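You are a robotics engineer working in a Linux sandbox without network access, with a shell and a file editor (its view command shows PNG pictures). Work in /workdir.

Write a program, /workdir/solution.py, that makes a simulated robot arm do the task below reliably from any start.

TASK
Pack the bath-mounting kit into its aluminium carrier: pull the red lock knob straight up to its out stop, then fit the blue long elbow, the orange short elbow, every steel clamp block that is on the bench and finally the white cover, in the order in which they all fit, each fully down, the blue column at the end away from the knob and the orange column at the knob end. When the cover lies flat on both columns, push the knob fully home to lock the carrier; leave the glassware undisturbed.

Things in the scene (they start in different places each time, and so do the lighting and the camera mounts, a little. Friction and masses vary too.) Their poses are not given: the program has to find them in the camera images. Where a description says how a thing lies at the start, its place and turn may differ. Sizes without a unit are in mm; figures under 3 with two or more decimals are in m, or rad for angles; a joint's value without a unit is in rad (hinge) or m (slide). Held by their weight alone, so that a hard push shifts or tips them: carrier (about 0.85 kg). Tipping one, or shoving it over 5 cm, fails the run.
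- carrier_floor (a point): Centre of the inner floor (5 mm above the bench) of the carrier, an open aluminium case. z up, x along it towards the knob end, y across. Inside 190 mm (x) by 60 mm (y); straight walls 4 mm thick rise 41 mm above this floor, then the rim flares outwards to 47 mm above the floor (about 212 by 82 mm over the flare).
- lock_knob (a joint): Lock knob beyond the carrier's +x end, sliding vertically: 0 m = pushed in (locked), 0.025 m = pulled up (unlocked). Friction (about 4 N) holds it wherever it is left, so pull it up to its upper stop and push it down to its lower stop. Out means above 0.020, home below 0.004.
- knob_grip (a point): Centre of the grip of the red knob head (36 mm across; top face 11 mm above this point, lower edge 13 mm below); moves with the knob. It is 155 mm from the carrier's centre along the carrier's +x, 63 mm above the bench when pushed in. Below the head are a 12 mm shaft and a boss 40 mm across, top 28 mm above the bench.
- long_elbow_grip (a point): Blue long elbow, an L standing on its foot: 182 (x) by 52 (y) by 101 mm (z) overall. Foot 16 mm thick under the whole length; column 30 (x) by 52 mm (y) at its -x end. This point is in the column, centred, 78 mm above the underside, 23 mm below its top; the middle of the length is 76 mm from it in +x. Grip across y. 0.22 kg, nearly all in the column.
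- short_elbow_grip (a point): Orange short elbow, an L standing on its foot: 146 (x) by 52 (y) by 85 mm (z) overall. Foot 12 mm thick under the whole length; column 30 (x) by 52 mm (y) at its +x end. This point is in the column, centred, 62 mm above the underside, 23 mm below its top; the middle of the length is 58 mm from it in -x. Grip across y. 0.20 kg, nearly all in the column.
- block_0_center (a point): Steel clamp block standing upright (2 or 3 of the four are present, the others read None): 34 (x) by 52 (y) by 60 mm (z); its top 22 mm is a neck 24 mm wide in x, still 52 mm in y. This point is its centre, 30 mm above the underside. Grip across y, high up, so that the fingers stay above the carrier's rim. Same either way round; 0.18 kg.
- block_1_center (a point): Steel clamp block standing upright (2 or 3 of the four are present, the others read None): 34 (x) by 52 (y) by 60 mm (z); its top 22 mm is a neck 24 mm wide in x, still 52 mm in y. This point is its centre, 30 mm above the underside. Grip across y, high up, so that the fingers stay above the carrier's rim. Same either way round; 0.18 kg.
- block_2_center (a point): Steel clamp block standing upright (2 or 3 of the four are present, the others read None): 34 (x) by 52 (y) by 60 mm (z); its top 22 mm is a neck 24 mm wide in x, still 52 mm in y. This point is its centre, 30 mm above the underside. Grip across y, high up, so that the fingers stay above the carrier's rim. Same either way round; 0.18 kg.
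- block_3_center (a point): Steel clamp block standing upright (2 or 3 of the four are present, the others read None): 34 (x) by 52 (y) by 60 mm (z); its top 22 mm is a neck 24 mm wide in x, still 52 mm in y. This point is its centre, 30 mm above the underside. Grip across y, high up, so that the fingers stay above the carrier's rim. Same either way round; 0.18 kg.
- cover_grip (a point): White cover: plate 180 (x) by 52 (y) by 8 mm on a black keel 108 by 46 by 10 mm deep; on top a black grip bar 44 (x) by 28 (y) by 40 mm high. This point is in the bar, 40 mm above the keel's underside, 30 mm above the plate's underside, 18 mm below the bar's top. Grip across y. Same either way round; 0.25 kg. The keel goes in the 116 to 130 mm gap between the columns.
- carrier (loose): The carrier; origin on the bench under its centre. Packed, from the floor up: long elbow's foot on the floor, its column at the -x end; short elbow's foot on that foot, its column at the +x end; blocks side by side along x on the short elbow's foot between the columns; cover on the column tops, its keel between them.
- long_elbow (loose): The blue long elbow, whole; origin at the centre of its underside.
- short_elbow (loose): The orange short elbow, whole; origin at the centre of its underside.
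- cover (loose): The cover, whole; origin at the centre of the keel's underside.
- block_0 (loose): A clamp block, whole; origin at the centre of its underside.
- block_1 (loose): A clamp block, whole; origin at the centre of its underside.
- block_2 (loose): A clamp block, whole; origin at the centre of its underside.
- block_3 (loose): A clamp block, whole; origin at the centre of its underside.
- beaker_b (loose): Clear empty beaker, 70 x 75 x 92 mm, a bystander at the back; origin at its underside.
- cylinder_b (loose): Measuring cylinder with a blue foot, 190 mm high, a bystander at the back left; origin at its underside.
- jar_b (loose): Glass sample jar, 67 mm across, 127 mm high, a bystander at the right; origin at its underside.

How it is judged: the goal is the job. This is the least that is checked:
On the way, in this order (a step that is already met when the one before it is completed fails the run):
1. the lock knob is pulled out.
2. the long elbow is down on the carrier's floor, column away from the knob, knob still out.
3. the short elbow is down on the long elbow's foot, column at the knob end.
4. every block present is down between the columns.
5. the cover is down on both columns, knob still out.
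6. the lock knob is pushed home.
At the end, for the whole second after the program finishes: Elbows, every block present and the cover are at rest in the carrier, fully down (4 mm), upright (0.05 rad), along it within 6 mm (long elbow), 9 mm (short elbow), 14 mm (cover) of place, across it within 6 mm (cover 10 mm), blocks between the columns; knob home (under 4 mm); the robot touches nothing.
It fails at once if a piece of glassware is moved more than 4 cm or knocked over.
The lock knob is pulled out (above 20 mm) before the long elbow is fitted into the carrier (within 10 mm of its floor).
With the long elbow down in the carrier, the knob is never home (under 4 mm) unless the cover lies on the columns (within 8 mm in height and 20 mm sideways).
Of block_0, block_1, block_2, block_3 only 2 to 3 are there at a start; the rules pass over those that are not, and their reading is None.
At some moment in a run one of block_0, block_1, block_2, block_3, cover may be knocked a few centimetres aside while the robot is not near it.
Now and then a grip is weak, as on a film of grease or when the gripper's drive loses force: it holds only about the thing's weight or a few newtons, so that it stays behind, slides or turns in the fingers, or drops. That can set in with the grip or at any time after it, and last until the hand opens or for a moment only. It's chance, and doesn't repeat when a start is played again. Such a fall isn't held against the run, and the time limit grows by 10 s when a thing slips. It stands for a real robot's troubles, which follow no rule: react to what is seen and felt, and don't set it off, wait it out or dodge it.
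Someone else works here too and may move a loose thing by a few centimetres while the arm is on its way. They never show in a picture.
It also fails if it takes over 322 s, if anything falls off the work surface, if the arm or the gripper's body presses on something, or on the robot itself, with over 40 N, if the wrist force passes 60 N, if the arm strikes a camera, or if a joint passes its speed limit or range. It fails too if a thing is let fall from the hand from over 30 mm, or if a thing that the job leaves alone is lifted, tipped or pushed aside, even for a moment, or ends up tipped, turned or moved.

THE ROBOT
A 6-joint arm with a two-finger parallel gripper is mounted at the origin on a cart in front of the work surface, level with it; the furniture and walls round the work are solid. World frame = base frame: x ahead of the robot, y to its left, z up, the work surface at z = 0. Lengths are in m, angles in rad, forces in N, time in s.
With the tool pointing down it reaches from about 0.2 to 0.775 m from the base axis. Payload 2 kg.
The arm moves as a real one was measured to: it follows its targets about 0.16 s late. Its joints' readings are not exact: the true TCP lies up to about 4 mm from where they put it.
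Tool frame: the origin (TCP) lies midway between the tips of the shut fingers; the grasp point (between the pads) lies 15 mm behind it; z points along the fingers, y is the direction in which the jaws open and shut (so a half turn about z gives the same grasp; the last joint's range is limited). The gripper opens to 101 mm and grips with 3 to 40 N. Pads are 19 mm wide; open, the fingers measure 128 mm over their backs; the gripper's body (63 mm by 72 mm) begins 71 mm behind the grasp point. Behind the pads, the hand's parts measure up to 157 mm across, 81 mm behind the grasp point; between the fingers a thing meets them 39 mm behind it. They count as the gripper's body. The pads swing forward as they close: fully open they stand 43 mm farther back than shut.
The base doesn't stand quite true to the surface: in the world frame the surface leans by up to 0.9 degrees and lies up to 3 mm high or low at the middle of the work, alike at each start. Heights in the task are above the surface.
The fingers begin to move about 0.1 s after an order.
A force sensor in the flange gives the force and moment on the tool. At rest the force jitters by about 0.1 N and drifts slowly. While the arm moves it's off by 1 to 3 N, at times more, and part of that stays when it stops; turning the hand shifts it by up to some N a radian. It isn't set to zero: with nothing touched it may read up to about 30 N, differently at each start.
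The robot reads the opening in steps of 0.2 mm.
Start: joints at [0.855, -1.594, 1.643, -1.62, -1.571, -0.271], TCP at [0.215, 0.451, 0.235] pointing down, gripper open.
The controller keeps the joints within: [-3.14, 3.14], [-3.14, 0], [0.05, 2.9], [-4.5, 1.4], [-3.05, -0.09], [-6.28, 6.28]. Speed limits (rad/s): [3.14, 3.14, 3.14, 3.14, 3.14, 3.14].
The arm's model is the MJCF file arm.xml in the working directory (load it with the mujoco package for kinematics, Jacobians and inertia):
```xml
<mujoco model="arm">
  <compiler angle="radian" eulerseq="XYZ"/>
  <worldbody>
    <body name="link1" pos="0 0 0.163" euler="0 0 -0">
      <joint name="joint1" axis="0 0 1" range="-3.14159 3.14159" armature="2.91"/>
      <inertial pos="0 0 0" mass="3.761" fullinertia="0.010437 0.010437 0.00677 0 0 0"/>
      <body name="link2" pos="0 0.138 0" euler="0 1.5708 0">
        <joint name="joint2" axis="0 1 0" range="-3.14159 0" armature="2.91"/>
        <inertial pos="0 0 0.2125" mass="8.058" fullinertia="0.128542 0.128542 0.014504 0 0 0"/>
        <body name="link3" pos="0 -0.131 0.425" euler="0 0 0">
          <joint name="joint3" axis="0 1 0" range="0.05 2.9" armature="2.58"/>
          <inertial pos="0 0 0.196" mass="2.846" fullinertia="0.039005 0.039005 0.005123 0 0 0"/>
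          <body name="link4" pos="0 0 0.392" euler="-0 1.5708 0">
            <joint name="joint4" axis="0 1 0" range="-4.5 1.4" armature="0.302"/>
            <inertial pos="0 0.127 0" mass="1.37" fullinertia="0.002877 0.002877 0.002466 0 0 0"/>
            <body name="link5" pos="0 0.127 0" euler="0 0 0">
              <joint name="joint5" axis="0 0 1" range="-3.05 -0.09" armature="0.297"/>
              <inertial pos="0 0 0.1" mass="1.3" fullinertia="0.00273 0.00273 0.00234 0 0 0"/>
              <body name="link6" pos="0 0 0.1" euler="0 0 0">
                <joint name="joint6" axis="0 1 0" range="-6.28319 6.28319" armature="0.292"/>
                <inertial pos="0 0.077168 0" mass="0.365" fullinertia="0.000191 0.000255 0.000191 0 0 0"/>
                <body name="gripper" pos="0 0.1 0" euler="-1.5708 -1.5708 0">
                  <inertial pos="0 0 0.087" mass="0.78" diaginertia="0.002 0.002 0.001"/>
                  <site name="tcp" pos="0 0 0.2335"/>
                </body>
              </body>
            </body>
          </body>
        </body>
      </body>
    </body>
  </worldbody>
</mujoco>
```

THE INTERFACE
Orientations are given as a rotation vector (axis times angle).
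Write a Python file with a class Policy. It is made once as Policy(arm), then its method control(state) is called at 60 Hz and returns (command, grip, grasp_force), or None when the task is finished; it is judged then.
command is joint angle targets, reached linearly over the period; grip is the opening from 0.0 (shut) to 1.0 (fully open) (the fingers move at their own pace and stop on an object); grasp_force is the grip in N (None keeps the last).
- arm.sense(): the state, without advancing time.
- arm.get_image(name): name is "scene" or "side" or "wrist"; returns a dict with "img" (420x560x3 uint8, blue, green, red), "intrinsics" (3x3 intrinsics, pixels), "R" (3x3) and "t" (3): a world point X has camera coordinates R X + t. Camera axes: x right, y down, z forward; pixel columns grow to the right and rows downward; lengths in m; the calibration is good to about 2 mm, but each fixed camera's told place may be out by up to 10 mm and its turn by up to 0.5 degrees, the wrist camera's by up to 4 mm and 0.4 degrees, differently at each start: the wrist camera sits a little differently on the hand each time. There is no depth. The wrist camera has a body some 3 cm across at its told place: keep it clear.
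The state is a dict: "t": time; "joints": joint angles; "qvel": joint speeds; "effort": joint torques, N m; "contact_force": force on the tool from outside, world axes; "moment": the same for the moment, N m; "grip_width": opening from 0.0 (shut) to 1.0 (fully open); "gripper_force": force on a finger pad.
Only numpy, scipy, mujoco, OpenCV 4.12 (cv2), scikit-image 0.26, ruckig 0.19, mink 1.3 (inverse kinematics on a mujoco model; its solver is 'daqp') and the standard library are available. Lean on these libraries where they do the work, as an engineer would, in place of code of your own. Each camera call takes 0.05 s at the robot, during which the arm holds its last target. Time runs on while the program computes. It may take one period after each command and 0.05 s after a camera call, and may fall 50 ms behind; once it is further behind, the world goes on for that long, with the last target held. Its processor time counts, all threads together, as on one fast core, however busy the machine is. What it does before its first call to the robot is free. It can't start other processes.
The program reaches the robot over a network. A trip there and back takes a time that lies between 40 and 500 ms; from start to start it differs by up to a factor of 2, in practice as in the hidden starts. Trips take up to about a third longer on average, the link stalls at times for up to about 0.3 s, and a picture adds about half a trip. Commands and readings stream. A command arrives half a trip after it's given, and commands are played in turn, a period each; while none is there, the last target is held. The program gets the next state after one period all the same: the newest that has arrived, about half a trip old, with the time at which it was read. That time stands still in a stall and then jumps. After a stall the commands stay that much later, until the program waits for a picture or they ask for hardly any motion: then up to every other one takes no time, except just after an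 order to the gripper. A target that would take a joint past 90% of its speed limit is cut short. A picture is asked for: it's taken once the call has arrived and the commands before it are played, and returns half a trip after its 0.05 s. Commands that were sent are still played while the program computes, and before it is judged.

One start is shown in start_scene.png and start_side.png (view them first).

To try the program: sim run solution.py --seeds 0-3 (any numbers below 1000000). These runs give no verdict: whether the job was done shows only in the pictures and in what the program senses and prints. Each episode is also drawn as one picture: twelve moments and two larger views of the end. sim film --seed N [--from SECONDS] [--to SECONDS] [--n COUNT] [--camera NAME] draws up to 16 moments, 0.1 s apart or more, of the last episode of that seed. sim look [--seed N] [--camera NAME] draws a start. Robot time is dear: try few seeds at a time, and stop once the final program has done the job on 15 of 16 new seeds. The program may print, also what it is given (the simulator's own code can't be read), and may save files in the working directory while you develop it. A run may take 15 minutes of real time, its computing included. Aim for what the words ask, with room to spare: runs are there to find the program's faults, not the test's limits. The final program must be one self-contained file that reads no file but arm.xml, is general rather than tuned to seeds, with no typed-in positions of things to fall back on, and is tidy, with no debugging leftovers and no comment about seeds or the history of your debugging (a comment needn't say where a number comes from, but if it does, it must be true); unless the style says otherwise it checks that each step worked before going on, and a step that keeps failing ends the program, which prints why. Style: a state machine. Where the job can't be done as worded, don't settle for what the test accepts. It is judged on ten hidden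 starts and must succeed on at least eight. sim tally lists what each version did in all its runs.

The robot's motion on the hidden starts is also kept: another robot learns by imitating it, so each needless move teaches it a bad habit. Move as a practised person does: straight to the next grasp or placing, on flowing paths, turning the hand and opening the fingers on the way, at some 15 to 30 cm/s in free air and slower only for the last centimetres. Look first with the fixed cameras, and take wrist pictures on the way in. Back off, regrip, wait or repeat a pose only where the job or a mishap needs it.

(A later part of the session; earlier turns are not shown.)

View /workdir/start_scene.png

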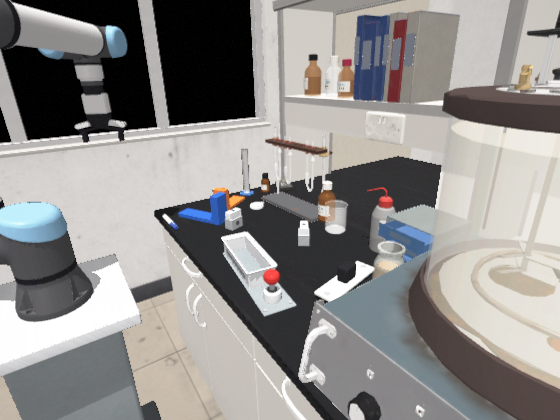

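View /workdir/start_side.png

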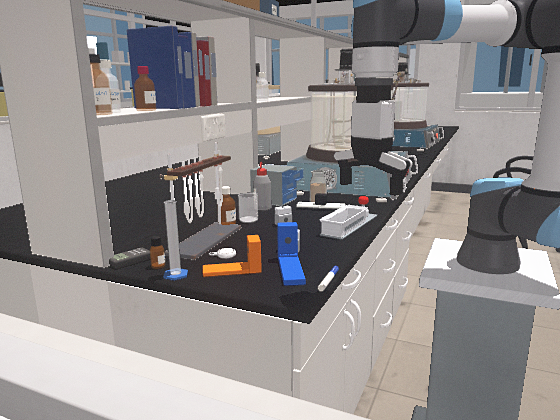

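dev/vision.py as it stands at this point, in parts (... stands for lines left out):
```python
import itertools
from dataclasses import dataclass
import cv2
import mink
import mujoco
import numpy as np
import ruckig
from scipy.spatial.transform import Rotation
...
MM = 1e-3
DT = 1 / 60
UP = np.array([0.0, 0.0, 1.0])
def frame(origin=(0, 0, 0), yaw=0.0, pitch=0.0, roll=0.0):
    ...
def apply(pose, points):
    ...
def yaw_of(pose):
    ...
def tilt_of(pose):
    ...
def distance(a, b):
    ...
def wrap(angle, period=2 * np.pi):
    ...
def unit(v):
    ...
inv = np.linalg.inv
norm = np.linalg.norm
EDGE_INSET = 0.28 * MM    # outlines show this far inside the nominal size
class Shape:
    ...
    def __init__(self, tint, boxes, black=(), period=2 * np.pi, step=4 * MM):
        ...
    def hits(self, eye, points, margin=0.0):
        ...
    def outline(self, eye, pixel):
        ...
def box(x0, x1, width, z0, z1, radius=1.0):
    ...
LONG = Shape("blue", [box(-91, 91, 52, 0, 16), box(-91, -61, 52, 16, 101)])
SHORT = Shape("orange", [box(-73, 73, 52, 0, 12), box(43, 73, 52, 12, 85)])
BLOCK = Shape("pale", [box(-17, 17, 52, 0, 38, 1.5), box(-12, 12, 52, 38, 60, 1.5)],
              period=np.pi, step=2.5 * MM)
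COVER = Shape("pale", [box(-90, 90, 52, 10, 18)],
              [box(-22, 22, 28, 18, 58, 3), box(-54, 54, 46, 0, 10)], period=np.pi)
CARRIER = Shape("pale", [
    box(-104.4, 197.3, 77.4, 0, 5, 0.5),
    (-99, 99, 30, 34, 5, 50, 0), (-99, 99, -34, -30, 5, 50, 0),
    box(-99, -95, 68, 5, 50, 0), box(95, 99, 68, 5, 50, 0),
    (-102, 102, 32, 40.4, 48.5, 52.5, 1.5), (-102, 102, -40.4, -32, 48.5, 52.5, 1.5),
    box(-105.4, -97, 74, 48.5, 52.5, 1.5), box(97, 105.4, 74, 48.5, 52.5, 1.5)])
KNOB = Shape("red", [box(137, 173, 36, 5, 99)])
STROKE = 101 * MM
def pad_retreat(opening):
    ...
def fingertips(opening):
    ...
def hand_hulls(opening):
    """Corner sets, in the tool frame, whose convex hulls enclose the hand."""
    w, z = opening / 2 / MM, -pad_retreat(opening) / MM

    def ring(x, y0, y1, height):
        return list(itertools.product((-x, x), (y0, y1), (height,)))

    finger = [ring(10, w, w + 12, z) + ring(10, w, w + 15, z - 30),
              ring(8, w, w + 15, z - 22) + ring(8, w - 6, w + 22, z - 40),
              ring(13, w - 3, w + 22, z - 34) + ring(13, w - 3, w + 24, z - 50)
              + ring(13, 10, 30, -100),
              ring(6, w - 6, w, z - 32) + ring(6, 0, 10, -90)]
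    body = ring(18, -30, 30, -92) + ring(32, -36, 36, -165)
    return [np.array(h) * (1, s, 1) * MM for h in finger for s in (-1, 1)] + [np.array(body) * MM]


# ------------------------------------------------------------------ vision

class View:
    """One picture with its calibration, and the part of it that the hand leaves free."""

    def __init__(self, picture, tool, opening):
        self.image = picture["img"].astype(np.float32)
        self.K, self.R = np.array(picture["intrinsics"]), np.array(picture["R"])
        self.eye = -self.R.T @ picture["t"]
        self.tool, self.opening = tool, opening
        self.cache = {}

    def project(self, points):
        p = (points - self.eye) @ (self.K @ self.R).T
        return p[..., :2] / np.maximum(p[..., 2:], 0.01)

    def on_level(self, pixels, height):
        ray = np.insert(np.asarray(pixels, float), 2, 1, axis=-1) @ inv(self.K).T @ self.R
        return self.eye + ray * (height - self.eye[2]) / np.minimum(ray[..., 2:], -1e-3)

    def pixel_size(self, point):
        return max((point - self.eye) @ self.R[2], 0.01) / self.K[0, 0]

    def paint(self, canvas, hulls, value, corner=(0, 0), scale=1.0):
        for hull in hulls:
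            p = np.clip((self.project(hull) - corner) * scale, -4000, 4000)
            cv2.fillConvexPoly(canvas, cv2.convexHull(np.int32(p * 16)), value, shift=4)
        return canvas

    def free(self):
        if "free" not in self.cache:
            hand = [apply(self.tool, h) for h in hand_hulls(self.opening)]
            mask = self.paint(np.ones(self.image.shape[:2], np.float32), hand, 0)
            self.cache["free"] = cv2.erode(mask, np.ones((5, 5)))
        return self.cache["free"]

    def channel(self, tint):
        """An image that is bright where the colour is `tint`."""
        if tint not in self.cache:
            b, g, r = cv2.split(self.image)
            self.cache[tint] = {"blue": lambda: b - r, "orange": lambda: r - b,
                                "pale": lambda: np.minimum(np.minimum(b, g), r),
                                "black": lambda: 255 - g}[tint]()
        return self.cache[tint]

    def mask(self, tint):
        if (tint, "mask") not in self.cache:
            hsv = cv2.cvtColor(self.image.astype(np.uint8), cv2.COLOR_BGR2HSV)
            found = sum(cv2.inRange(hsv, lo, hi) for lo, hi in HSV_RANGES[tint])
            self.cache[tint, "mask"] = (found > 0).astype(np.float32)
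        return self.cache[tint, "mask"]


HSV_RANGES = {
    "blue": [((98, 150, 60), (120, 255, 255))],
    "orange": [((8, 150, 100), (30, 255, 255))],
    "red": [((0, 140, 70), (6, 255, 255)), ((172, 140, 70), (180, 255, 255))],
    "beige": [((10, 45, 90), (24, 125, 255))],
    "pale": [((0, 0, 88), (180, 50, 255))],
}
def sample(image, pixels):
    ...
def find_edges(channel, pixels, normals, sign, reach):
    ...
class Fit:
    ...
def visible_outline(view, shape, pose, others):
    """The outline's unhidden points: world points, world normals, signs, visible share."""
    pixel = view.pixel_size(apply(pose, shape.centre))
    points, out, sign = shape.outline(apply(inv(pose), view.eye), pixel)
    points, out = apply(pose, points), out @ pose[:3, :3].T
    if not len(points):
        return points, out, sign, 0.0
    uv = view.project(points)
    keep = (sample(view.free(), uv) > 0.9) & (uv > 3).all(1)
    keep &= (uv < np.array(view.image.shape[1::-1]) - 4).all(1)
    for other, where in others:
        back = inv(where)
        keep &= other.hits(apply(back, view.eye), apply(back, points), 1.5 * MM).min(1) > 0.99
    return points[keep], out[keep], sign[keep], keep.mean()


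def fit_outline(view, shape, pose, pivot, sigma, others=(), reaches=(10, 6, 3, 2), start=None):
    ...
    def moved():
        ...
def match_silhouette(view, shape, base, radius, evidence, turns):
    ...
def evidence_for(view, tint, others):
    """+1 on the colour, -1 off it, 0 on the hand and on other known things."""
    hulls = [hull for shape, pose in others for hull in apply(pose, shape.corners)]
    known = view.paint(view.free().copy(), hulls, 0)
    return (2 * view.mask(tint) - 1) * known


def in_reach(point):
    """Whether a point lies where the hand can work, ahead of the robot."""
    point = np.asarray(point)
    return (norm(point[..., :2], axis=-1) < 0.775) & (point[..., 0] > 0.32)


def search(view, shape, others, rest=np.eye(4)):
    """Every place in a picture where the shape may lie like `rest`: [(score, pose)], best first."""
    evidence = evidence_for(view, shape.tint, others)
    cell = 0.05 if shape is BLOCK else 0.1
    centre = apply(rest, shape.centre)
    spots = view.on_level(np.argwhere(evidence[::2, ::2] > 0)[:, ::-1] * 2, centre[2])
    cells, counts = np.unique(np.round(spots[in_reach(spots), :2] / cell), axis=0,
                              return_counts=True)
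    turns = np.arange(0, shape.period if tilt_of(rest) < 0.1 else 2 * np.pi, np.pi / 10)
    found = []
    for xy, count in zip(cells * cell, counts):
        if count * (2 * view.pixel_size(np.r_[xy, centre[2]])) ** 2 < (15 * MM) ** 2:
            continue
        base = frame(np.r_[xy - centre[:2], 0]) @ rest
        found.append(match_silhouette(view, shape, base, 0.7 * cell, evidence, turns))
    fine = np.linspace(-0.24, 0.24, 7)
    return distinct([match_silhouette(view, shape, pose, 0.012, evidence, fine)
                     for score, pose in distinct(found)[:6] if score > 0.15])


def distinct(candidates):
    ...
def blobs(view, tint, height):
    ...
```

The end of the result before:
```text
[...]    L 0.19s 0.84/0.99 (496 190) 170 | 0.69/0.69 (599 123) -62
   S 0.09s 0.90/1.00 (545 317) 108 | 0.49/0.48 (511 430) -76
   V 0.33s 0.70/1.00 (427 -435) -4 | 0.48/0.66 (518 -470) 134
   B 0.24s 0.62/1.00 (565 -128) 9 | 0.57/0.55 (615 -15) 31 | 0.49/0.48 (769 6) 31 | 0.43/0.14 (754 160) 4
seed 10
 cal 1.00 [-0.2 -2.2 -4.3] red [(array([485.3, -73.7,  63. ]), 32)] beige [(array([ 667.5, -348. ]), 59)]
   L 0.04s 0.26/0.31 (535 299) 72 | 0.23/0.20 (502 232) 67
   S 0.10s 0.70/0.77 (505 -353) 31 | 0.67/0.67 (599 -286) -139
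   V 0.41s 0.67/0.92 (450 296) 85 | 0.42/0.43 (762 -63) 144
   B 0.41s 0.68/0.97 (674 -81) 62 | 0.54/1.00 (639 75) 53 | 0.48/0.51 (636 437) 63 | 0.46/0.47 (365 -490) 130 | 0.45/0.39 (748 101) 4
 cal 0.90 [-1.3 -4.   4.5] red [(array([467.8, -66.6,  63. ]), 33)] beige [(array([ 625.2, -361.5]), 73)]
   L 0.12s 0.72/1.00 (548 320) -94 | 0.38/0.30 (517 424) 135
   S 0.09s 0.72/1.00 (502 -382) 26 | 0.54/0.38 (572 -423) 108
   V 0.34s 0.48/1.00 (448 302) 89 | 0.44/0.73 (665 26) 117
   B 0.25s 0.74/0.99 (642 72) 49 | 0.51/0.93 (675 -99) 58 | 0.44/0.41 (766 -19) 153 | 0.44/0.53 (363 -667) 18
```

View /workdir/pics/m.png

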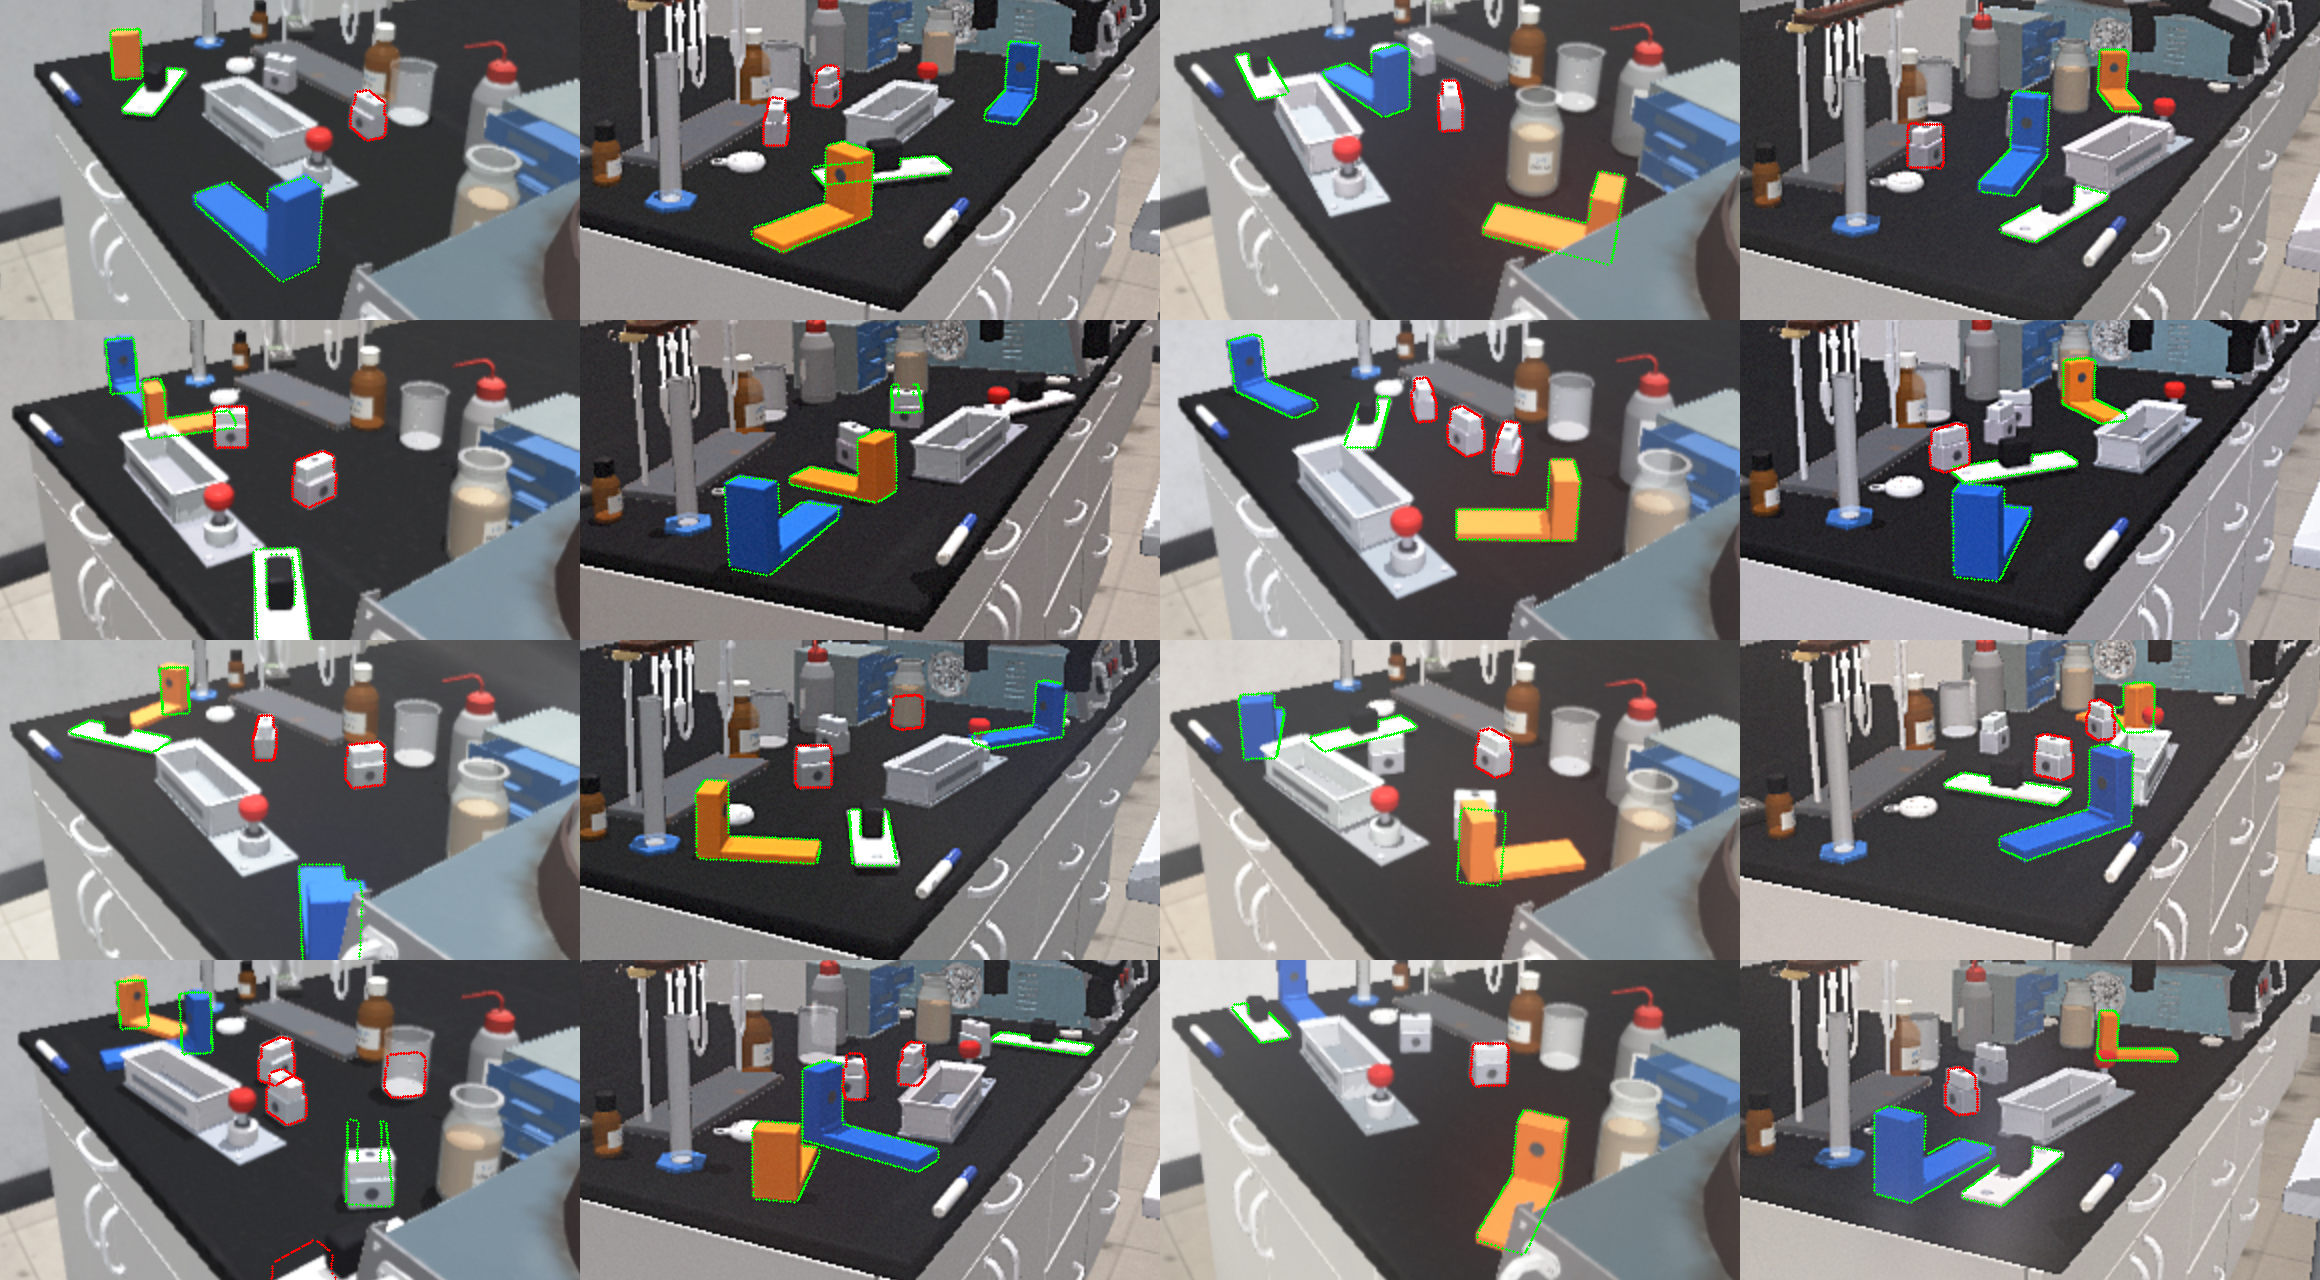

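```bash
cd /workdir; python - <<'E'
s=open('dev/vision.py').read()
s=s.replace('''    "beige": [((10, 45, 90), (24, 125, 255))],\n''','').replace("(98, 150, 60)","(98, 120, 60)").replace("(8, 150, 100)","(8, 125, 100)")
s=s.replace('''    def project(self, points):''','''    def camera(self):
        pose = frame(self.eye)
        pose[:3, :3] = self.R.T
        return pose

    def project(self, points):''')
a=s.index("    def __init__(self, picture");b=s.index("    def camera(")
s=s[:a]+'''    def __init__(self, image, intrinsics, camera, tool, opening):
        self.image, self.K = image.astype(np.float32), np.array(intrinsics)
        self.camera, self.R, self.eye = camera, camera[:3, :3].T, camera[:3, 3]
        self.tool, self.opening = tool, opening
        hand = [apply(tool, hull) for hull in hand_hulls(opening)]
        self.free = cv2.erode(self.paint(np.ones(image.shape[:2], np.float32), hand, 0),
                              np.ones((5, 5)))
        self.cache = {}

'''+s[s.index("    def project("):]
a=s.index("    def free(");b=s.index("    def channel(")
s=s[:a]+s[b:]
s=s.replace("view.free()","view.free")
s+='''

def camera_pose(picture):
    pose = np.eye(4)
    pose[:3, :3], pose[:3, 3] = picture["R"], picture["t"]
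    return inv(pose)


def fit_resting(view, shape, pose, others, reaches=(8, 5, 3, 2)):
    """Refine the pose of a thing that rests on a level surface."""
    return fit_outline(view, shape, pose, frame(apply(pose, shape.centre)),
                       [0.01, 0.01, 0.004, 0.008, 0.008, 0.2], others, reaches)


def find_near(view, shape, guess, others, radius=0.06):
    """The best fit of a resting thing that may be some centimetres from `guess`, in any turn."""
    evidence = evidence_for(view, shape.tint, others if shape.tint == "pale" else ())
    _, pose = match_silhouette(view, shape, guess, radius, evidence, all_turns(shape, guess))
    _, pose = match_silhouette(view, shape, pose, 0.015, evidence, np.linspace(-0.4, 0.4, 11))
    fits = [fit_resting(view, shape, start, others) for start in (pose, guess)]
    return fits[fits[1].support > fits[0].support + 0.03]


def sightings(view, shape, others, rest=np.eye(4)):
    """Search a whole picture and check each find against the edges: [(score, Fit)]."""
    fits = []
    for score, pose in search(view, shape, others if shape.tint == "pale" else (), rest):
        distant = view.pixel_size(pose[:3, 3]) > 1.6 * MM
        fit = fit_resting(view, shape, pose, others, (3, 2) if distant else (8, 5, 3, 2))
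        fits.append((score, fit))
    return fits


def triangulate(views, points):
    """The point nearest to the rays from each view's eye through its point."""
    across = [np.eye(3) - np.outer(d, d) for d in (unit(p - v.eye) for v, p in zip(views, points))]
    return np.linalg.solve(sum(across), sum(a @ v.eye for a, v in zip(across, views)))


def find_in_pair(views, shape, others):
    """Places of a shape in the two fixed views, each checked in the other: [(merit, pose)]."""
    found = []
    for view, second in (views, views[::-1]):
        evidence = evidence_for(second, shape.tint, others if shape.tint == "pale" else ())
        for score, fit in sightings(view, shape, others):
            if fit.support < 0.6 or score < 0.3:
                continue
            pose, merit = fit.pose, np.sqrt(score) * fit.support ** 3
            score, twin = match_silhouette(second, shape, pose, 0.05, evidence, (-0.15, 0, 0.15))
            twin = fit_resting(second, shape, twin, others, (3, 2))
            if score > 0.3 and twin.support > 0.6:
                merit += np.sqrt(score) * twin.support ** 3
                centres = [apply(p, shape.centre) for p in (pose, twin.pose)]
                shift = triangulate((view, second), centres) - centres[0]
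                if norm(shift) < 0.05:
                    pose = frame(shift * (1, 1, 0)) @ pose
            found.append((merit, pose))
    return distinct(found)


def knob_spots(view, height):
    return [point for point, width in blobs(view, "red", height) if 18 * MM < width < 48 * MM]


def find_carrier(view, knob_height, yaws, others=()):
    """Find the carrier by its red knob, trying each of `yaws`: (merit, Fit)."""
    best = 0.0, Fit(np.eye(4))
    evidence = evidence_for(view, "pale", others)
    for knob in knob_spots(view, knob_height):
        poses = [frame(knob * (1, 1, 0), yaw) @ frame((-KNOB_X, 0, 0)) for yaw in yaws]
        scores = [match_silhouette(view, CARRIER, p, 3 * MM, evidence, [0])[0] for p in poses]
        for i in np.argsort(scores)[-4:]:
            fit = fit_outline(view, CARRIER, poses[i], frame(knob),
                              [0.003, 0.003, 0.004, 0.008, 0.008, 0.1],
                              [(KNOB, poses[i]), *others], (8, 5, 3, 2))
            if scores[i] * fit.support ** 2 > best[0]:
                best = scores[i] * fit.support ** 2, fit
    return best
'''
s=s.replace("    turns = np.arange(0, shape.period if tilt_of(rest) < 0.1 else 2 * np.pi, np.pi / 10)\n","    turns = all_turns(shape, rest)\n")
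s=s.replace("def search(",'''def all_turns(shape, pose):
    return np.arange(0, shape.period if tilt_of(pose) < 0.1 else 2 * np.pi, np.pi / 10)


def search(''')
s=s.replace("\nSTROKE =","KNOB_X, KNOB_Z, KNOB_TOP, KNOB_WIDTH, KNOB_TRAVEL = np.array([155, 62, 74, 36, 25]) * MM\n\nSTROKE =")
open('dev/vision.py','w').write(s)
E
cat > dev/motion.py <<'E'


# ------------------------------------------------------------------ motion

POINTING_DOWN = frame(roll=np.pi)
FREE_SPEED, ACCELERATION, JERK = 0.28, 1.0, 6.0
TURN_ARM = 0.14    # a turn of one radian takes as long as a move of this length


@dataclass
class Leg:
    """A straight stretch of a path. It sets in `lead` seconds before the one before ends."""
    goal: np.ndarray
    speed: float = FREE_SPEED
    lead: float = 0.5


def raised(pose, height):
    return frame(UP * height) @ pose


def at_height(pose, height):
    return raised(pose, height - pose[2, 3])


class Motion:
    """Kinematics, and the tool pose and joint targets that were last commanded."""

    def __init__(self, joints):
        model = mujoco.MjModel.from_xml_path("arm.xml")
        self.target, self.probe = mink.Configuration(model), mink.Configuration(model)
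        self.task = mink.FrameTask("tcp", "site", 1.0, 1.0)
        self.target.update(np.array(joints))
        self.tool = self.forward(joints)

    def forward(self, joints):
        self.probe.update(np.array(joints))
        return self.probe.get_transform_frame_to_world("tcp", "site").as_matrix()

    def command(self, tool):
        self.task.set_target(mink.SE3.from_matrix(tool))
        before = self.target.q
        for _ in range(2):
            step = mink.solve_ik(self.target, [self.task], 1.0, "daqp", 1e-6, limits=[])
            self.target.integrate_inplace(step, 1.0)
        self.target.update(before + np.clip(self.target.q - before, -2.7 * DT, 2.7 * DT))
        self.tool = tool

    def turn_to(self, goal):
        """The turn about the vertical to `goal`: the short way if the last joint allows."""
        turn = wrap(yaw_of(goal) - yaw_of(self.tool))
        swing = np.arctan2(goal[1, 3], goal[0, 3]) - np.arctan2(self.tool[1, 3], self.tool[0, 3])
        last = self.target.q[5] + swing - turn
        return turn + 2 * np.pi * np.sign(last) * (abs(last) > (5.7 if abs(turn) > 0.5 else 6.2))

    def path(self, legs, pivot=(0, 0, 0)):
        """Overlap legs into one flowing path, turning about `pivot` (tool frame).

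        Returns the tool pose as a function of time, and the duration.
        """
        offset = frame(pivot) @ POINTING_DOWN

        def coordinates(tool):
            pose = tool @ offset
            return np.r_[pose[:3, 3], Rotation.from_matrix(pose[:3, :3]).as_euler("ZYX")]

        first = here = coordinates(self.tool)
        pieces, begin, end = [], 0.0, 0.0
        for leg in legs:
            there = coordinates(leg.goal)
            there[3] = first[3] + self.turn_to(leg.goal)
            length = max(norm((there - here)[:3]), TURN_ARM * norm((there - here)[3:]))
            if length < 1e-5:
                continue
            limits, profile = ruckig.InputParameter(1), ruckig.Trajectory(1)
            limits.target_position, limits.max_velocity = [length], [leg.speed]
            limits.current_position = [0.0]
            limits.max_acceleration, limits.max_jerk = [ACCELERATION], [JERK]
            ruckig.Ruckig(1).calculate(limits, profile)
            begin = max(begin, end - min(leg.lead, profile.duration))
            end = max(end, begin + profile.duration)
            pieces.append((begin, profile, (there - here) / length))
            here = there

        def pose_at(time):
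            now = first + sum(profile.at_time(np.clip(time - begin, 0, profile.duration))[0][0] * way
                              for begin, profile, way in pieces)
            return frame(now[:3], *now[3:]) @ inv(offset)

        return pose_at, end
E
cat > dev/policy.py <<'E'


# -------------------------------------------------------------------- task

PAD_CENTRE = 15 * MM
GRIP_FORCE = 20.0
FINGER_ROOM = 18 * MM     # opening beyond a thing's width when reaching round it
CRUISE = 0.148            # height of the lowest point in transit, clear of the 127 mm jar
OVER_CARRIER = 0.122      # height of a held part before it goes in, clear of the columns
TOUCH = 5.0               # N
MAX_TRIES = 5


@dataclass(eq=False)
class Part:
    name: str
    shape: Shape
    grip: tuple               # pad centre in the part's frame, mm
    width: float
    seat: tuple               # origin in the carrier's frame when packed, mm
    flips: tuple              # turns of the hand on the part; the camera looks over an elbow's foot
    pose: np.ndarray = None
    packed: bool = False
    tries: int = 0

    def grasps(self):
        """Tool poses that hold the part, in the part's frame."""
        tip = np.array(self.grip) * MM - UP * (PAD_CENTRE + pad_retreat(self.width))
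        return [frame(tip, flip) @ POINTING_DOWN for flip in self.flips]


def new_block(pose):
    return Part("clamp block", BLOCK, (0, 0, 45), 52 * MM, (0, 0, 33), (0, np.pi), pose)


class GiveUp(Exception):
    """A step keeps failing."""


class Policy:
    """A state machine. Each state is a generator that yields once per control period and
    returns the next state."""

    def __init__(self, arm):
        self.arm = arm
        self.sensed = arm.sense()
        self.motion = Motion(self.sensed["joints"])
        self.opening = STROKE
        self.long = Part("long elbow", LONG, (-76, 0, 78), 52 * MM, (-0.5, 0, 5), (0,))
        self.short = Part("short elbow", SHORT, (58, 0, 62), 52 * MM, (18.5, 0, 21), (np.pi,))
        self.cover = Part("cover", COVER, (0, 0, 40), 28 * MM, (0, 0, 96), (0, np.pi))
        self.blocks = []
        self.carrier = None
        self.knob_lift = 0.0
        self.part = None          # the part in work
        self.hold = None          # its pose in the tool frame
        self.told_mount = self.mount = None
        self.camera_fix = {"scene": np.eye(4), "side": np.eye(4)}
        self.fixed_views = []
        self.failures = {}
        self.machine = self.run()

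    def control(self, state):
        self.sensed = state
        try:
            next(self.machine)
        except StopIteration:
            return None
        return self.motion.target.q, self.opening / STROKE, GRIP_FORCE

    def run(self):
        state = self.survey
        try:
            while state:
                state = yield from state()
        except GiveUp as reason:
            print(f"Stopped: {reason}")

    def failed(self, reason, limit=MAX_TRIES):
        print(f"{self.sensed['t']:.1f} s: {reason}")
        self.failures[reason] = self.failures.get(reason, 0) + 1
        if self.failures[reason] >= limit:
            raise GiveUp(f"{reason}, {limit} times")

    # ---- sensing

    def gap(self):
        return self.sensed["grip_width"] * STROKE

    def actual_tool(self):
        return self.motion.forward(self.sensed["joints"])

    def look(self, name="wrist"):
        picture = self.arm.get_image(name)
        self.sensed = self.arm.sense()
        camera = camera_pose(picture)
        if name == "wrist":
            if self.mount is None:
                self.told_mount = self.mount = inv(self.actual_tool()) @ camera
            tool = camera @ inv(self.told_mount)
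            camera = tool @ self.mount
        else:
            tool, camera = self.actual_tool(), self.camera_fix[name] @ camera
        return View(picture["img"], picture["intrinsics"], camera, tool, self.gap())

    def look_around(self):
        self.fixed_views = [self.look(name) for name in self.camera_fix]

    def calibrate_wrist_camera(self):
        """Correct the camera's mount from where it shows the fingertips."""
        view = self.look()
        view.free[:] = 1
        fit = fit_outline(view, fingertips(view.opening), view.tool, view.camera,
                          [0.003] * 6, reaches=(14, 8, 4, 2, 2))
        if fit.support > 0.4:
            self.mount = inv(fit.pose) @ view.camera

    def calibrate_fixed_cameras(self):
        """Bring the fixed cameras into line with the carrier as the wrist camera measured it."""
        for name, view in zip(self.camera_fix, self.fixed_views):
            fit = fit_outline(view, CARRIER, self.carrier, view.camera, [0.006] * 3 + [0.005] * 3,
                              [(KNOB, self.carrier)], (10, 6, 4, 3, 2))
            fix = self.carrier @ inv(fit.pose)
            if fit.support > 0.7:
                self.camera_fix[name] = fix @ self.camera_fix[name]
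                view.place(fix @ view.camera)

    def things(self, but=None, carrier=True):
        """(shape, pose) of the things whose place is known."""
        parts = (self.long, self.short, self.cover, *self.blocks)
        known = [(p.shape, p.pose) for p in parts if p.pose is not None and p is not but]
        return known + [(KNOB, self.carrier)] + [(CARRIER, self.carrier)] * carrier

    def note_block(self, pose):
        if abs(apply(inv(self.carrier), pose[:3, 3])[:2] - (0.045, 0) ) .clip(0).__le__((0.16, 0.05)).all():
            return
        for block in self.blocks:
            if not block.packed and distance(block.pose, pose) < 0.045:
                block.pose = pose
                return
        self.blocks.append(new_block(pose))

    def spot_blocks(self, view):
        """Remember the blocks that a wrist picture shows in passing."""
        others = [(shape, pose) for shape, pose in self.things() if shape is not BLOCK]
        for score, fit in sightings(view, BLOCK, others):
            if score > 0.55 and fit.support > 0.85 and fit.seen > 0.7:
                self.note_block(fit.pose)

    def measure_knob(self, view):
        """How far the knob is out, from where its line of sight passes its shaft."""
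        shaft = apply(self.carrier, (KNOB_X, 0, KNOB_Z))
        spots = [p for p, width in blobs(view, "red", shaft[2])
                 if width > 18 * MM and norm(p - shaft) < 0.1]
        if not spots:
            return None
        ray = spots[0] - view.eye
        return ray[2] * ((shaft - spots[0])[:2] @ ray[:2]) / (ray[:2] @ ray[:2])

    def measure_hold(self, view):
        """Fit the held part: it can slide along the pads and turn about their normal."""
        part = self.part
        pads = view.tool @ frame((0, 0, -PAD_CENTRE - pad_retreat(part.width)))
        return fit_outline(view, part.shape, view.tool @ self.hold, pads,
                           [0.003, 0.0005, 0.003, 0.005, 0.05, 0.008])

    def dropped(self):
        return self.gap() < self.part.width - 5 * MM

    # ---- moving

    def move(self, legs, pivot=(0, 0, 0), abort=lambda: False, touch=None):
        """Follow a path. Returns "aborted" after braking for `abort`, "touched" when the
        upward force has risen by `touch`, else None."""
        pose_at, duration = self.motion.path(legs, pivot)
        resting_force = self.sensed["contact_force"][2]
        time, rate, outcome = 0.0, 1.0, None
        while time < duration and rate > 0:
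            if touch and self.sensed["contact_force"][2] - resting_force > touch:
                self.motion.command(at_height(self.motion.tool, self.actual_tool()[2, 3]))
                yield
                return "touched"
            if outcome or abort():
                rate, outcome = rate - DT / 0.25, "aborted"
            time += DT * max(rate, 0)
            self.motion.command(pose_at(time))
            yield
        return outcome

    def wait(self, seconds, until=lambda: False):
        """Hold still for `seconds` of the robot's time at most."""
        end = self.sensed["t"] + seconds
        while self.sensed["t"] < end and not until():
            yield

    def travel(self, goal, ceiling=CRUISE):
        """Take the empty hand up, across and down to `goal` in one sweep."""
        height = max(ceiling - pad_retreat(self.opening), self.motion.tool[2, 3])
        across = at_height(goal, max(goal[2, 3], ceiling - pad_retreat(self.opening)))
        yield from self.move([Leg(at_height(self.motion.tool, height)), Leg(across), Leg(goal)])

    def close_on(self, width):
        """Shut the fingers; whether they then hold something of this width."""
        self.opening = 0.0
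        yield from self.wait(2.0, lambda: self.gap() < width + 2 * MM)
        yield from self.wait(0.25, lambda: self.sensed["gripper_force"] > 0.8 * GRIP_FORCE)
        return abs(self.gap() - width) < 3 * MM

    def let_go(self, width):
        self.opening = width + FINGER_ROOM
        yield from self.wait(2.0, lambda: self.gap() > width + 3 * MM)

    def over_knob(self, tip_height):
        """The tool on the knob's axis, with the camera over the carrier."""
        return self.carrier @ frame((KNOB_X, 0, tip_height), np.pi) @ POINTING_DOWN

    # ---- states

    def survey(self):
        """Find the carrier with the fixed cameras."""
        self.look_around()
        if self.mount is None:
            self.calibrate_wrist_camera()
        merit, fit = find_carrier(self.fixed_views[0], KNOB_Z, np.arange(0, 2 * np.pi, 0.15))
        if merit < 0.25:
            merit, fit = max((merit, fit), find_carrier(self.fixed_views[1], KNOB_Z,
                                                        np.arange(0, 2 * np.pi, 0.15)),
                             key=lambda found: found[0])
        if merit < 0.08:
            self.failed("the carrier is not to be seen")
            yield
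            return self.survey
        self.carrier = fit.pose
        return self.reach_knob

    def reach_knob(self):
        self.opening = KNOB_WIDTH + FINGER_ROOM
        yield from self.travel(self.over_knob(0.15) @ frame((0.02, 0, 0)))
        view = self.look()
        merit, fit = find_carrier(view, KNOB_Z + self.knob_lift,
                                  yaw_of(self.carrier) + np.linspace(-0.25, 0.25, 11))
        if fit.support < 0.7:
            self.failed("the carrier is not where it was seen")
            return self.survey
        self.carrier = fit.pose
        self.calibrate_fixed_cameras()
        self.spot_blocks(view)
        return self.pull_knob

    def pull_knob(self):
        height = KNOB_Z + self.knob_lift - PAD_CENTRE - pad_retreat(KNOB_WIDTH)
        grasp = self.over_knob(height)
        yield from self.move([Leg(at_height(grasp, self.motion.tool[2, 3])), Leg(grasp, 0.2)])
        if not (yield from self.close_on(KNOB_WIDTH)):
            self.failed("the fingers missed the knob")
            yield from self.let_go(KNOB_WIDTH)
            return self.reach_knob
        yield from self.move([Leg(self.over_knob(height + KNOB_TRAVEL - self.knob_lift + 0.7 * MM),
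                                  0.06)])
        yield from self.wait(0.1)
        yield from self.let_go(KNOB_WIDTH)
        self.knob_lift = self.measure_knob(self.look()) or 0.0
        if self.knob_lift < KNOB_TRAVEL - 3 * MM:
            self.failed("the knob did not come out")
            self.knob_lift = max(self.knob_lift, 0.0)
            return self.pull_knob
        self.knob_lift = KNOB_TRAVEL
        return self.choose

    def choose(self):
        """Decide which part is next and find it."""
        if not self.short.packed:
            self.part = self.short if self.long.packed else self.long
        elif self.cover.packed:
            return self.lock
        else:
            packed = [block for block in self.blocks if block.packed]
            if len(packed) == len(self.blocks) < 3:
                self.look_around()
                for merit, pose in find_in_pair(self.fixed_views, BLOCK, self.things()):
                    if merit > 0.45:
                        self.note_block(pose)
            loose = [block for block in self.blocks if not block.packed]
            if loose and len(packed) < 3:
                self.part = min(loose, key=lambda block: distance(block.pose, self.carrier))
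                self.part.seat = (39.5 * (len(packed) - 1), 0, 33)
            elif len(packed) < 2:
                self.failed("a clamp block is missing")
                yield
                return self.choose
            else:
                self.part = self.cover
        if self.part.pose is None:
            found = find_in_pair(self.fixed_views, self.part.shape, self.things())
            if not found:
                self.failed(f"the {self.part.name} is not to be seen")
                self.look_around()
                return self.choose
            self.part.pose = found[0][1]
        return self.reach_part

    def best_grasp(self):
        """The grasp that needs least turning and keeps the camera off the bench's rim."""
        def cost(tool):
            outward = distance(tool @ self.mount, self.carrier) - distance(tool, self.carrier)
            return abs(self.motion.turn_to(tool)) + 100 * max(0.0, outward - 0.04)
        return min((self.part.pose @ grasp for grasp in self.part.grasps()), key=cost)

    def reach_part(self):
        """Bring the hand over the part and measure its pose with the wrist camera."""
        part = self.part
        self.opening = max(self.opening, part.width + FINGER_ROOM)
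        grasp = self.best_grasp()
        yield from self.travel(at_height(grasp, max(0.135, grasp[2, 3] + 0.09)))
        view = self.look()
        fit = find_near(view, part.shape, part.pose, self.things(but=part))
        if fit.support < 0.75 or fit.seen < 0.3:
            self.failed(f"the {part.name} is not where it was seen")
            part.pose = None
            if part in self.blocks:
                self.blocks.remove(part)
            self.look_around()
            return self.choose
        part.pose = fit.pose
        if fit.seen < 0.55:
            self.failed(f"the {part.name} is partly hidden")
            return self.reach_part
        return self.pick

    def pick(self):
        part = self.part
        self.opening = part.width + FINGER_ROOM
        grasp = min((part.pose @ g for g in part.grasps()), key=lambda g: abs(self.motion.turn_to(g)))
        yield from self.move([Leg(at_height(grasp, self.motion.tool[2, 3])),
                              Leg(grasp, 0.2, lead=0.35)])
        if not (yield from self.close_on(part.width)):
            self.failed(f"the fingers missed the {part.name}")
            yield from self.let_go(part.width)
            return self.reach_part
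        self.hold = inv(grasp) @ part.pose
        return self.carry

    def seated_tool(self):
        """The tool pose that puts the held part on its seat."""
        seats = [self.carrier @ frame(np.array(self.part.seat) * MM, turn)
                 for turn in np.arange(0, 6, self.part.shape.period)]
        return min((seat @ inv(self.hold) for seat in seats),
                   key=lambda tool: abs(self.motion.turn_to(tool)))

    def carry(self):
        part = self.part
        over = raised(self.seated_tool(), OVER_CARRIER - part.seat[2] * MM)
        legs = [Leg(raised(self.motion.tool, CRUISE - part.pose[2, 3])),
                Leg(raised(over, CRUISE - OVER_CARRIER - self.carrier[2, 3]), lead=0.42), Leg(over)]
        if (yield from self.move(legs, apply(self.hold, part.shape.centre), self.dropped)):
            return self.recover
        return self.align

    def align(self):
        """Over the carrier: see how the part sits in the hand and where the carrier is."""
        part = self.part
        view = self.look()
        if self.dropped():
            return self.recover
        fit = self.measure_hold(view)
        if fit.support > 0.7 and part.shape is not BLOCK:
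            self.hold = inv(view.tool) @ fit.pose
        part.pose = view.tool @ self.hold
        fit = fit_outline(view, CARRIER, self.carrier, self.carrier,
                          [0.002, 0.003, 0.001, 0.003, 0.003, 0.02], self.things(carrier=False))
        if fit.support > 0.7:
            self.carrier = fit.pose
        self.last_view = view
        return self.insert
        yield

    def insert(self):
        part = self.part
        seat = self.seated_tool()
        legs = [Leg(raised(seat, self.motion.tool[2, 3] - seat[2, 3])),
                Leg(raised(seat, 6 * MM), 0.09, lead=0.25),
                Leg(raised(seat, -7 * MM), 0.015, lead=0.2)]
        outcome = yield from self.move(legs, abort=self.dropped, touch=TOUCH)
        if outcome == "aborted":
            return self.recover
        part.pose = self.motion.tool @ self.hold
        error = self.motion.tool[2, 3] - seat[2, 3]
        print(part.name, outcome, round(error / MM, 1))
        if error > 4 * MM:
            raise GiveUp("jam")
        part.packed = True
        self.opening = part.width + FINGER_ROOM
        yield
        self.spot_blocks(self.last_view)
        yield from self.let_go(part.width)
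        return self.choose

    def recover(self):
        self.failed(f"the {self.part.name} slipped out")
        yield from self.wait(0.7)
        self.look()
        self.look_around()
        return self.reach_part

    def lock(self):
        top = KNOB_TOP + KNOB_TRAVEL
        yield from self.move([Leg(at_height(self.motion.tool, 0.17))])
        self.opening = 0.0
        yield from self.travel(self.over_knob(top + 0.05), 0.17)
        print("knob", self.measure_knob(self.look()))
        legs = [Leg(self.over_knob(top + 0.01), 0.2), Leg(self.over_knob(KNOB_TOP + 4 * MM), 0.05, 0.3),
                Leg(self.over_knob(KNOB_TOP - 6 * MM), 0.008, 0.2)]
        outcome = yield from self.move(legs, touch=10)
        print("lock", outcome, apply(inv(self.carrier), self.motion.tool[:3, 3]))
        yield from self.move([Leg(self.over_knob(top + 0.05))])
        print("knob", self.measure_knob(self.look()))
E
python - <<'E'
s=open('/workdir/dev/vision.py').read()
s=s.replace("        self.camera, self.R, self.eye = camera, camera[:3, :3].T, camera[:3, 3]\n","        self.place(camera)\n")
s=s.replace("    def project(self","    def place(self, camera):\n        self.camera, self.R, self.eye = camera, camera[:3, :3].T, camera[:3, 3]\n\n    def project(self")
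open('/workdir/dev/vision.py','w').write(s)
E
cat > dev/debug.py <<'E'

import pickle as _pk
np.set_printoptions(precision=1,suppress=True,linewidth=160)
_P=Policy;_fo=fit_outline;_L=dict(views=[],log=[],fits=[],states=[])
def _d(T): return f"{T[:3,3]/MM} {np.degrees(Rotation.from_matrix(T[:3,:3]).as_euler('ZYX'))}"
def fit_outline(view,shape,pose,*a,**k):
    f=_fo(view,shape,pose,*a,**k)
    n=[n for n in('LONG','SHORT','BLOCK','COVER','CARRIER') if globals()[n] is shape]
    if n:_L['fits'].append((getattr(view,'n',-1),n[0],f.pose,f.support,f.seen,pose))
    return f
class Policy(_P):
    def look(s,name='wrist'):
        v=super().look(name);v.n=len(_L['views'])
        _L['views'].append(dict(name=name,t=s.sensed['t'],state=s.nm,part=s.part and s.part.name,args=(v.image.astype('u1'),v.K,v.camera,v.tool,v.opening),hold=s.hold,carrier=s.carrier,
          parts=[(p.name,p.pose,p.packed,p is s.part) for p in (s.long,s.short,s.cover,*s.blocks)]));return v
    def measure_hold(s,v):
        f=super().measure_hold(v);print(f'  v{v.n} hold {s.part.name} {f.support:.2f} {f.seen:.2f}',_d(inv(v.tool@s.hold)@f.pose));return f
    def measure_knob(s,v):
        r=super().measure_knob(v);print('  knob',r and round(r/MM,1));return r
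    def run(s):
        state=s.survey;c=None
        try:
            while state:
                s.nm=state.__name__;_L['states'].append((s.sensed['t'],s.nm))
                state=yield from state()
                if s.carrier is not c and (c is None or distance(c,s.carrier)>.002): print('  carrier',s.nm,_d(s.carrier))
                c=s.carrier
        except GiveUp as r: print('Stopped',r)
        except Exception:
            import traceback;print(traceback.format_exc())
        k=int(_L['views'][0]['args'][0].sum());print('KEY',k);_pk.dump(_L,open(f'data/k{k}.pkl','wb'))
    def control(s,st):
        r=super().control(st);_L['log'].append((st,s.motion.tool,s.opening,s.nm));return r
E
cat > dev/go.sh <<'E'
cd /workdir; cat dev/vision.py dev/motion.py dev/policy.py > solution.py; cat solution.py dev/debug.py > dev/dbg.py
[ -z "$1" ] && exit
sim run dev/dbg.py --seeds $1 > data/out.txt; cat data/out.txt >> data/all.txt; awk '/^seed [0-9]+:/{s=$2+0} /KEY/{system("mv data/k"$2".pkl data/r"s".pkl")}' data/out.txt; grep -v -e KEY -e printed: data/out.txt | sed 's/(forces smoothed.*limit)//'
E
cat > dev/show.py <<'E'
import sys,pickle;sys.path.insert(0,'/workdir')
import solution as S
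from solution import *
np.set_printoptions(precision=1,suppress=True,linewidth=160)
def load(s): return pickle.load(open(f'/workdir/data/r{s}.pkl','rb'))
def dd(T): return f"{T[:3,3]/MM} {np.degrees(Rotation.from_matrix(T[:3,:3]).as_euler('ZYX'))}"
def draw(o,v,sh,T,c=(0,255,0)):
    for u in v.project(visible_outline(v,sh,T,())[0]): cv2.circle(o,np.int32(np.round(u)),1,c,-1)
def sheet(O,n=4):
    n=min(n,len(O));O=O+[O[0]*0]*(-len(O)%n);cv2.imwrite('/workdir/pics/m.png',np.vstack([np.hstack(O[i:i+n]) for i in range(0,len(O),n)]))
if __name__=='__main__':
  O=[]
  for a in sys.argv[1:]:
    s,_,ids=a.partition(':');L=load(s)
    for i in (map(int,ids.split(',')) if ids else [i for i,d in enumerate(L['views']) if d['name']=='wrist' and i>2]):
        d=L['views'][i];v=View(*d['args']);o=d['args'][0].copy();F=[f for f in L['fits'] if f[0]==i];txt=''
        for n in set(f[1] for f in F):
            f=max((f for f in F if f[1]==n),key=lambda f:f[3]);draw(o,v,getattr(S,n),f[2],(0,255,0) if f[3]>.7 else (0,0,255));txt+=f' {n[:2]}{f[3]:.2f}/{f[4]:.2f}'
        cv2.putText(o,f"{s}:{i} {d['t']:.1f} {d['state']}{txt}",(3,412),0,.45,(0,255,255));O.append(o)
  sheet(O)
E
time bash dev/go.sh 4
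```

```text
seed 4: ran (11.56 s, 0.82 s of it while the program computed)
  peaks : {'wrist_N': 12.08, 'joint_speed': 0.31}
      carrier survey [417.3  15.    0.2] [-98.2   0.1  -0. ]
      carrier reach_knob [420.4   0.3   1.7] [-98.3  -0.1  -0. ]
      knob 21.3
    6.6 s: the knob did not come out
      knob 22.8
    Traceback (most recent call last):
      File "/workdir/dev/dbg.py", line 987, in run
        state=yield from state()
              ^^^^^^^^^^^^^^^^^^
      File "/workdir/dev/dbg.py", line 862, in reach_part
        fit = find_near(view, part.shape, part.pose, self.things(but=part))
      File "/workdir/dev/dbg.py", line 399, in find_near
        return fits[fits[1].support > fits[0].support + 0.03]
               ~~~~^^^^^^^^^^^^^^^^^^^^^^^^^^^^^^^^^^^^^^^^^^
    TypeError: list indices must be integers or slices, not numpy.bool
    
seed 4 drawn, picture: /workdir/pics/film_10_4.png
1 run

real	0m17.821s
user	0m0.039s
sys	0m0.011s
```

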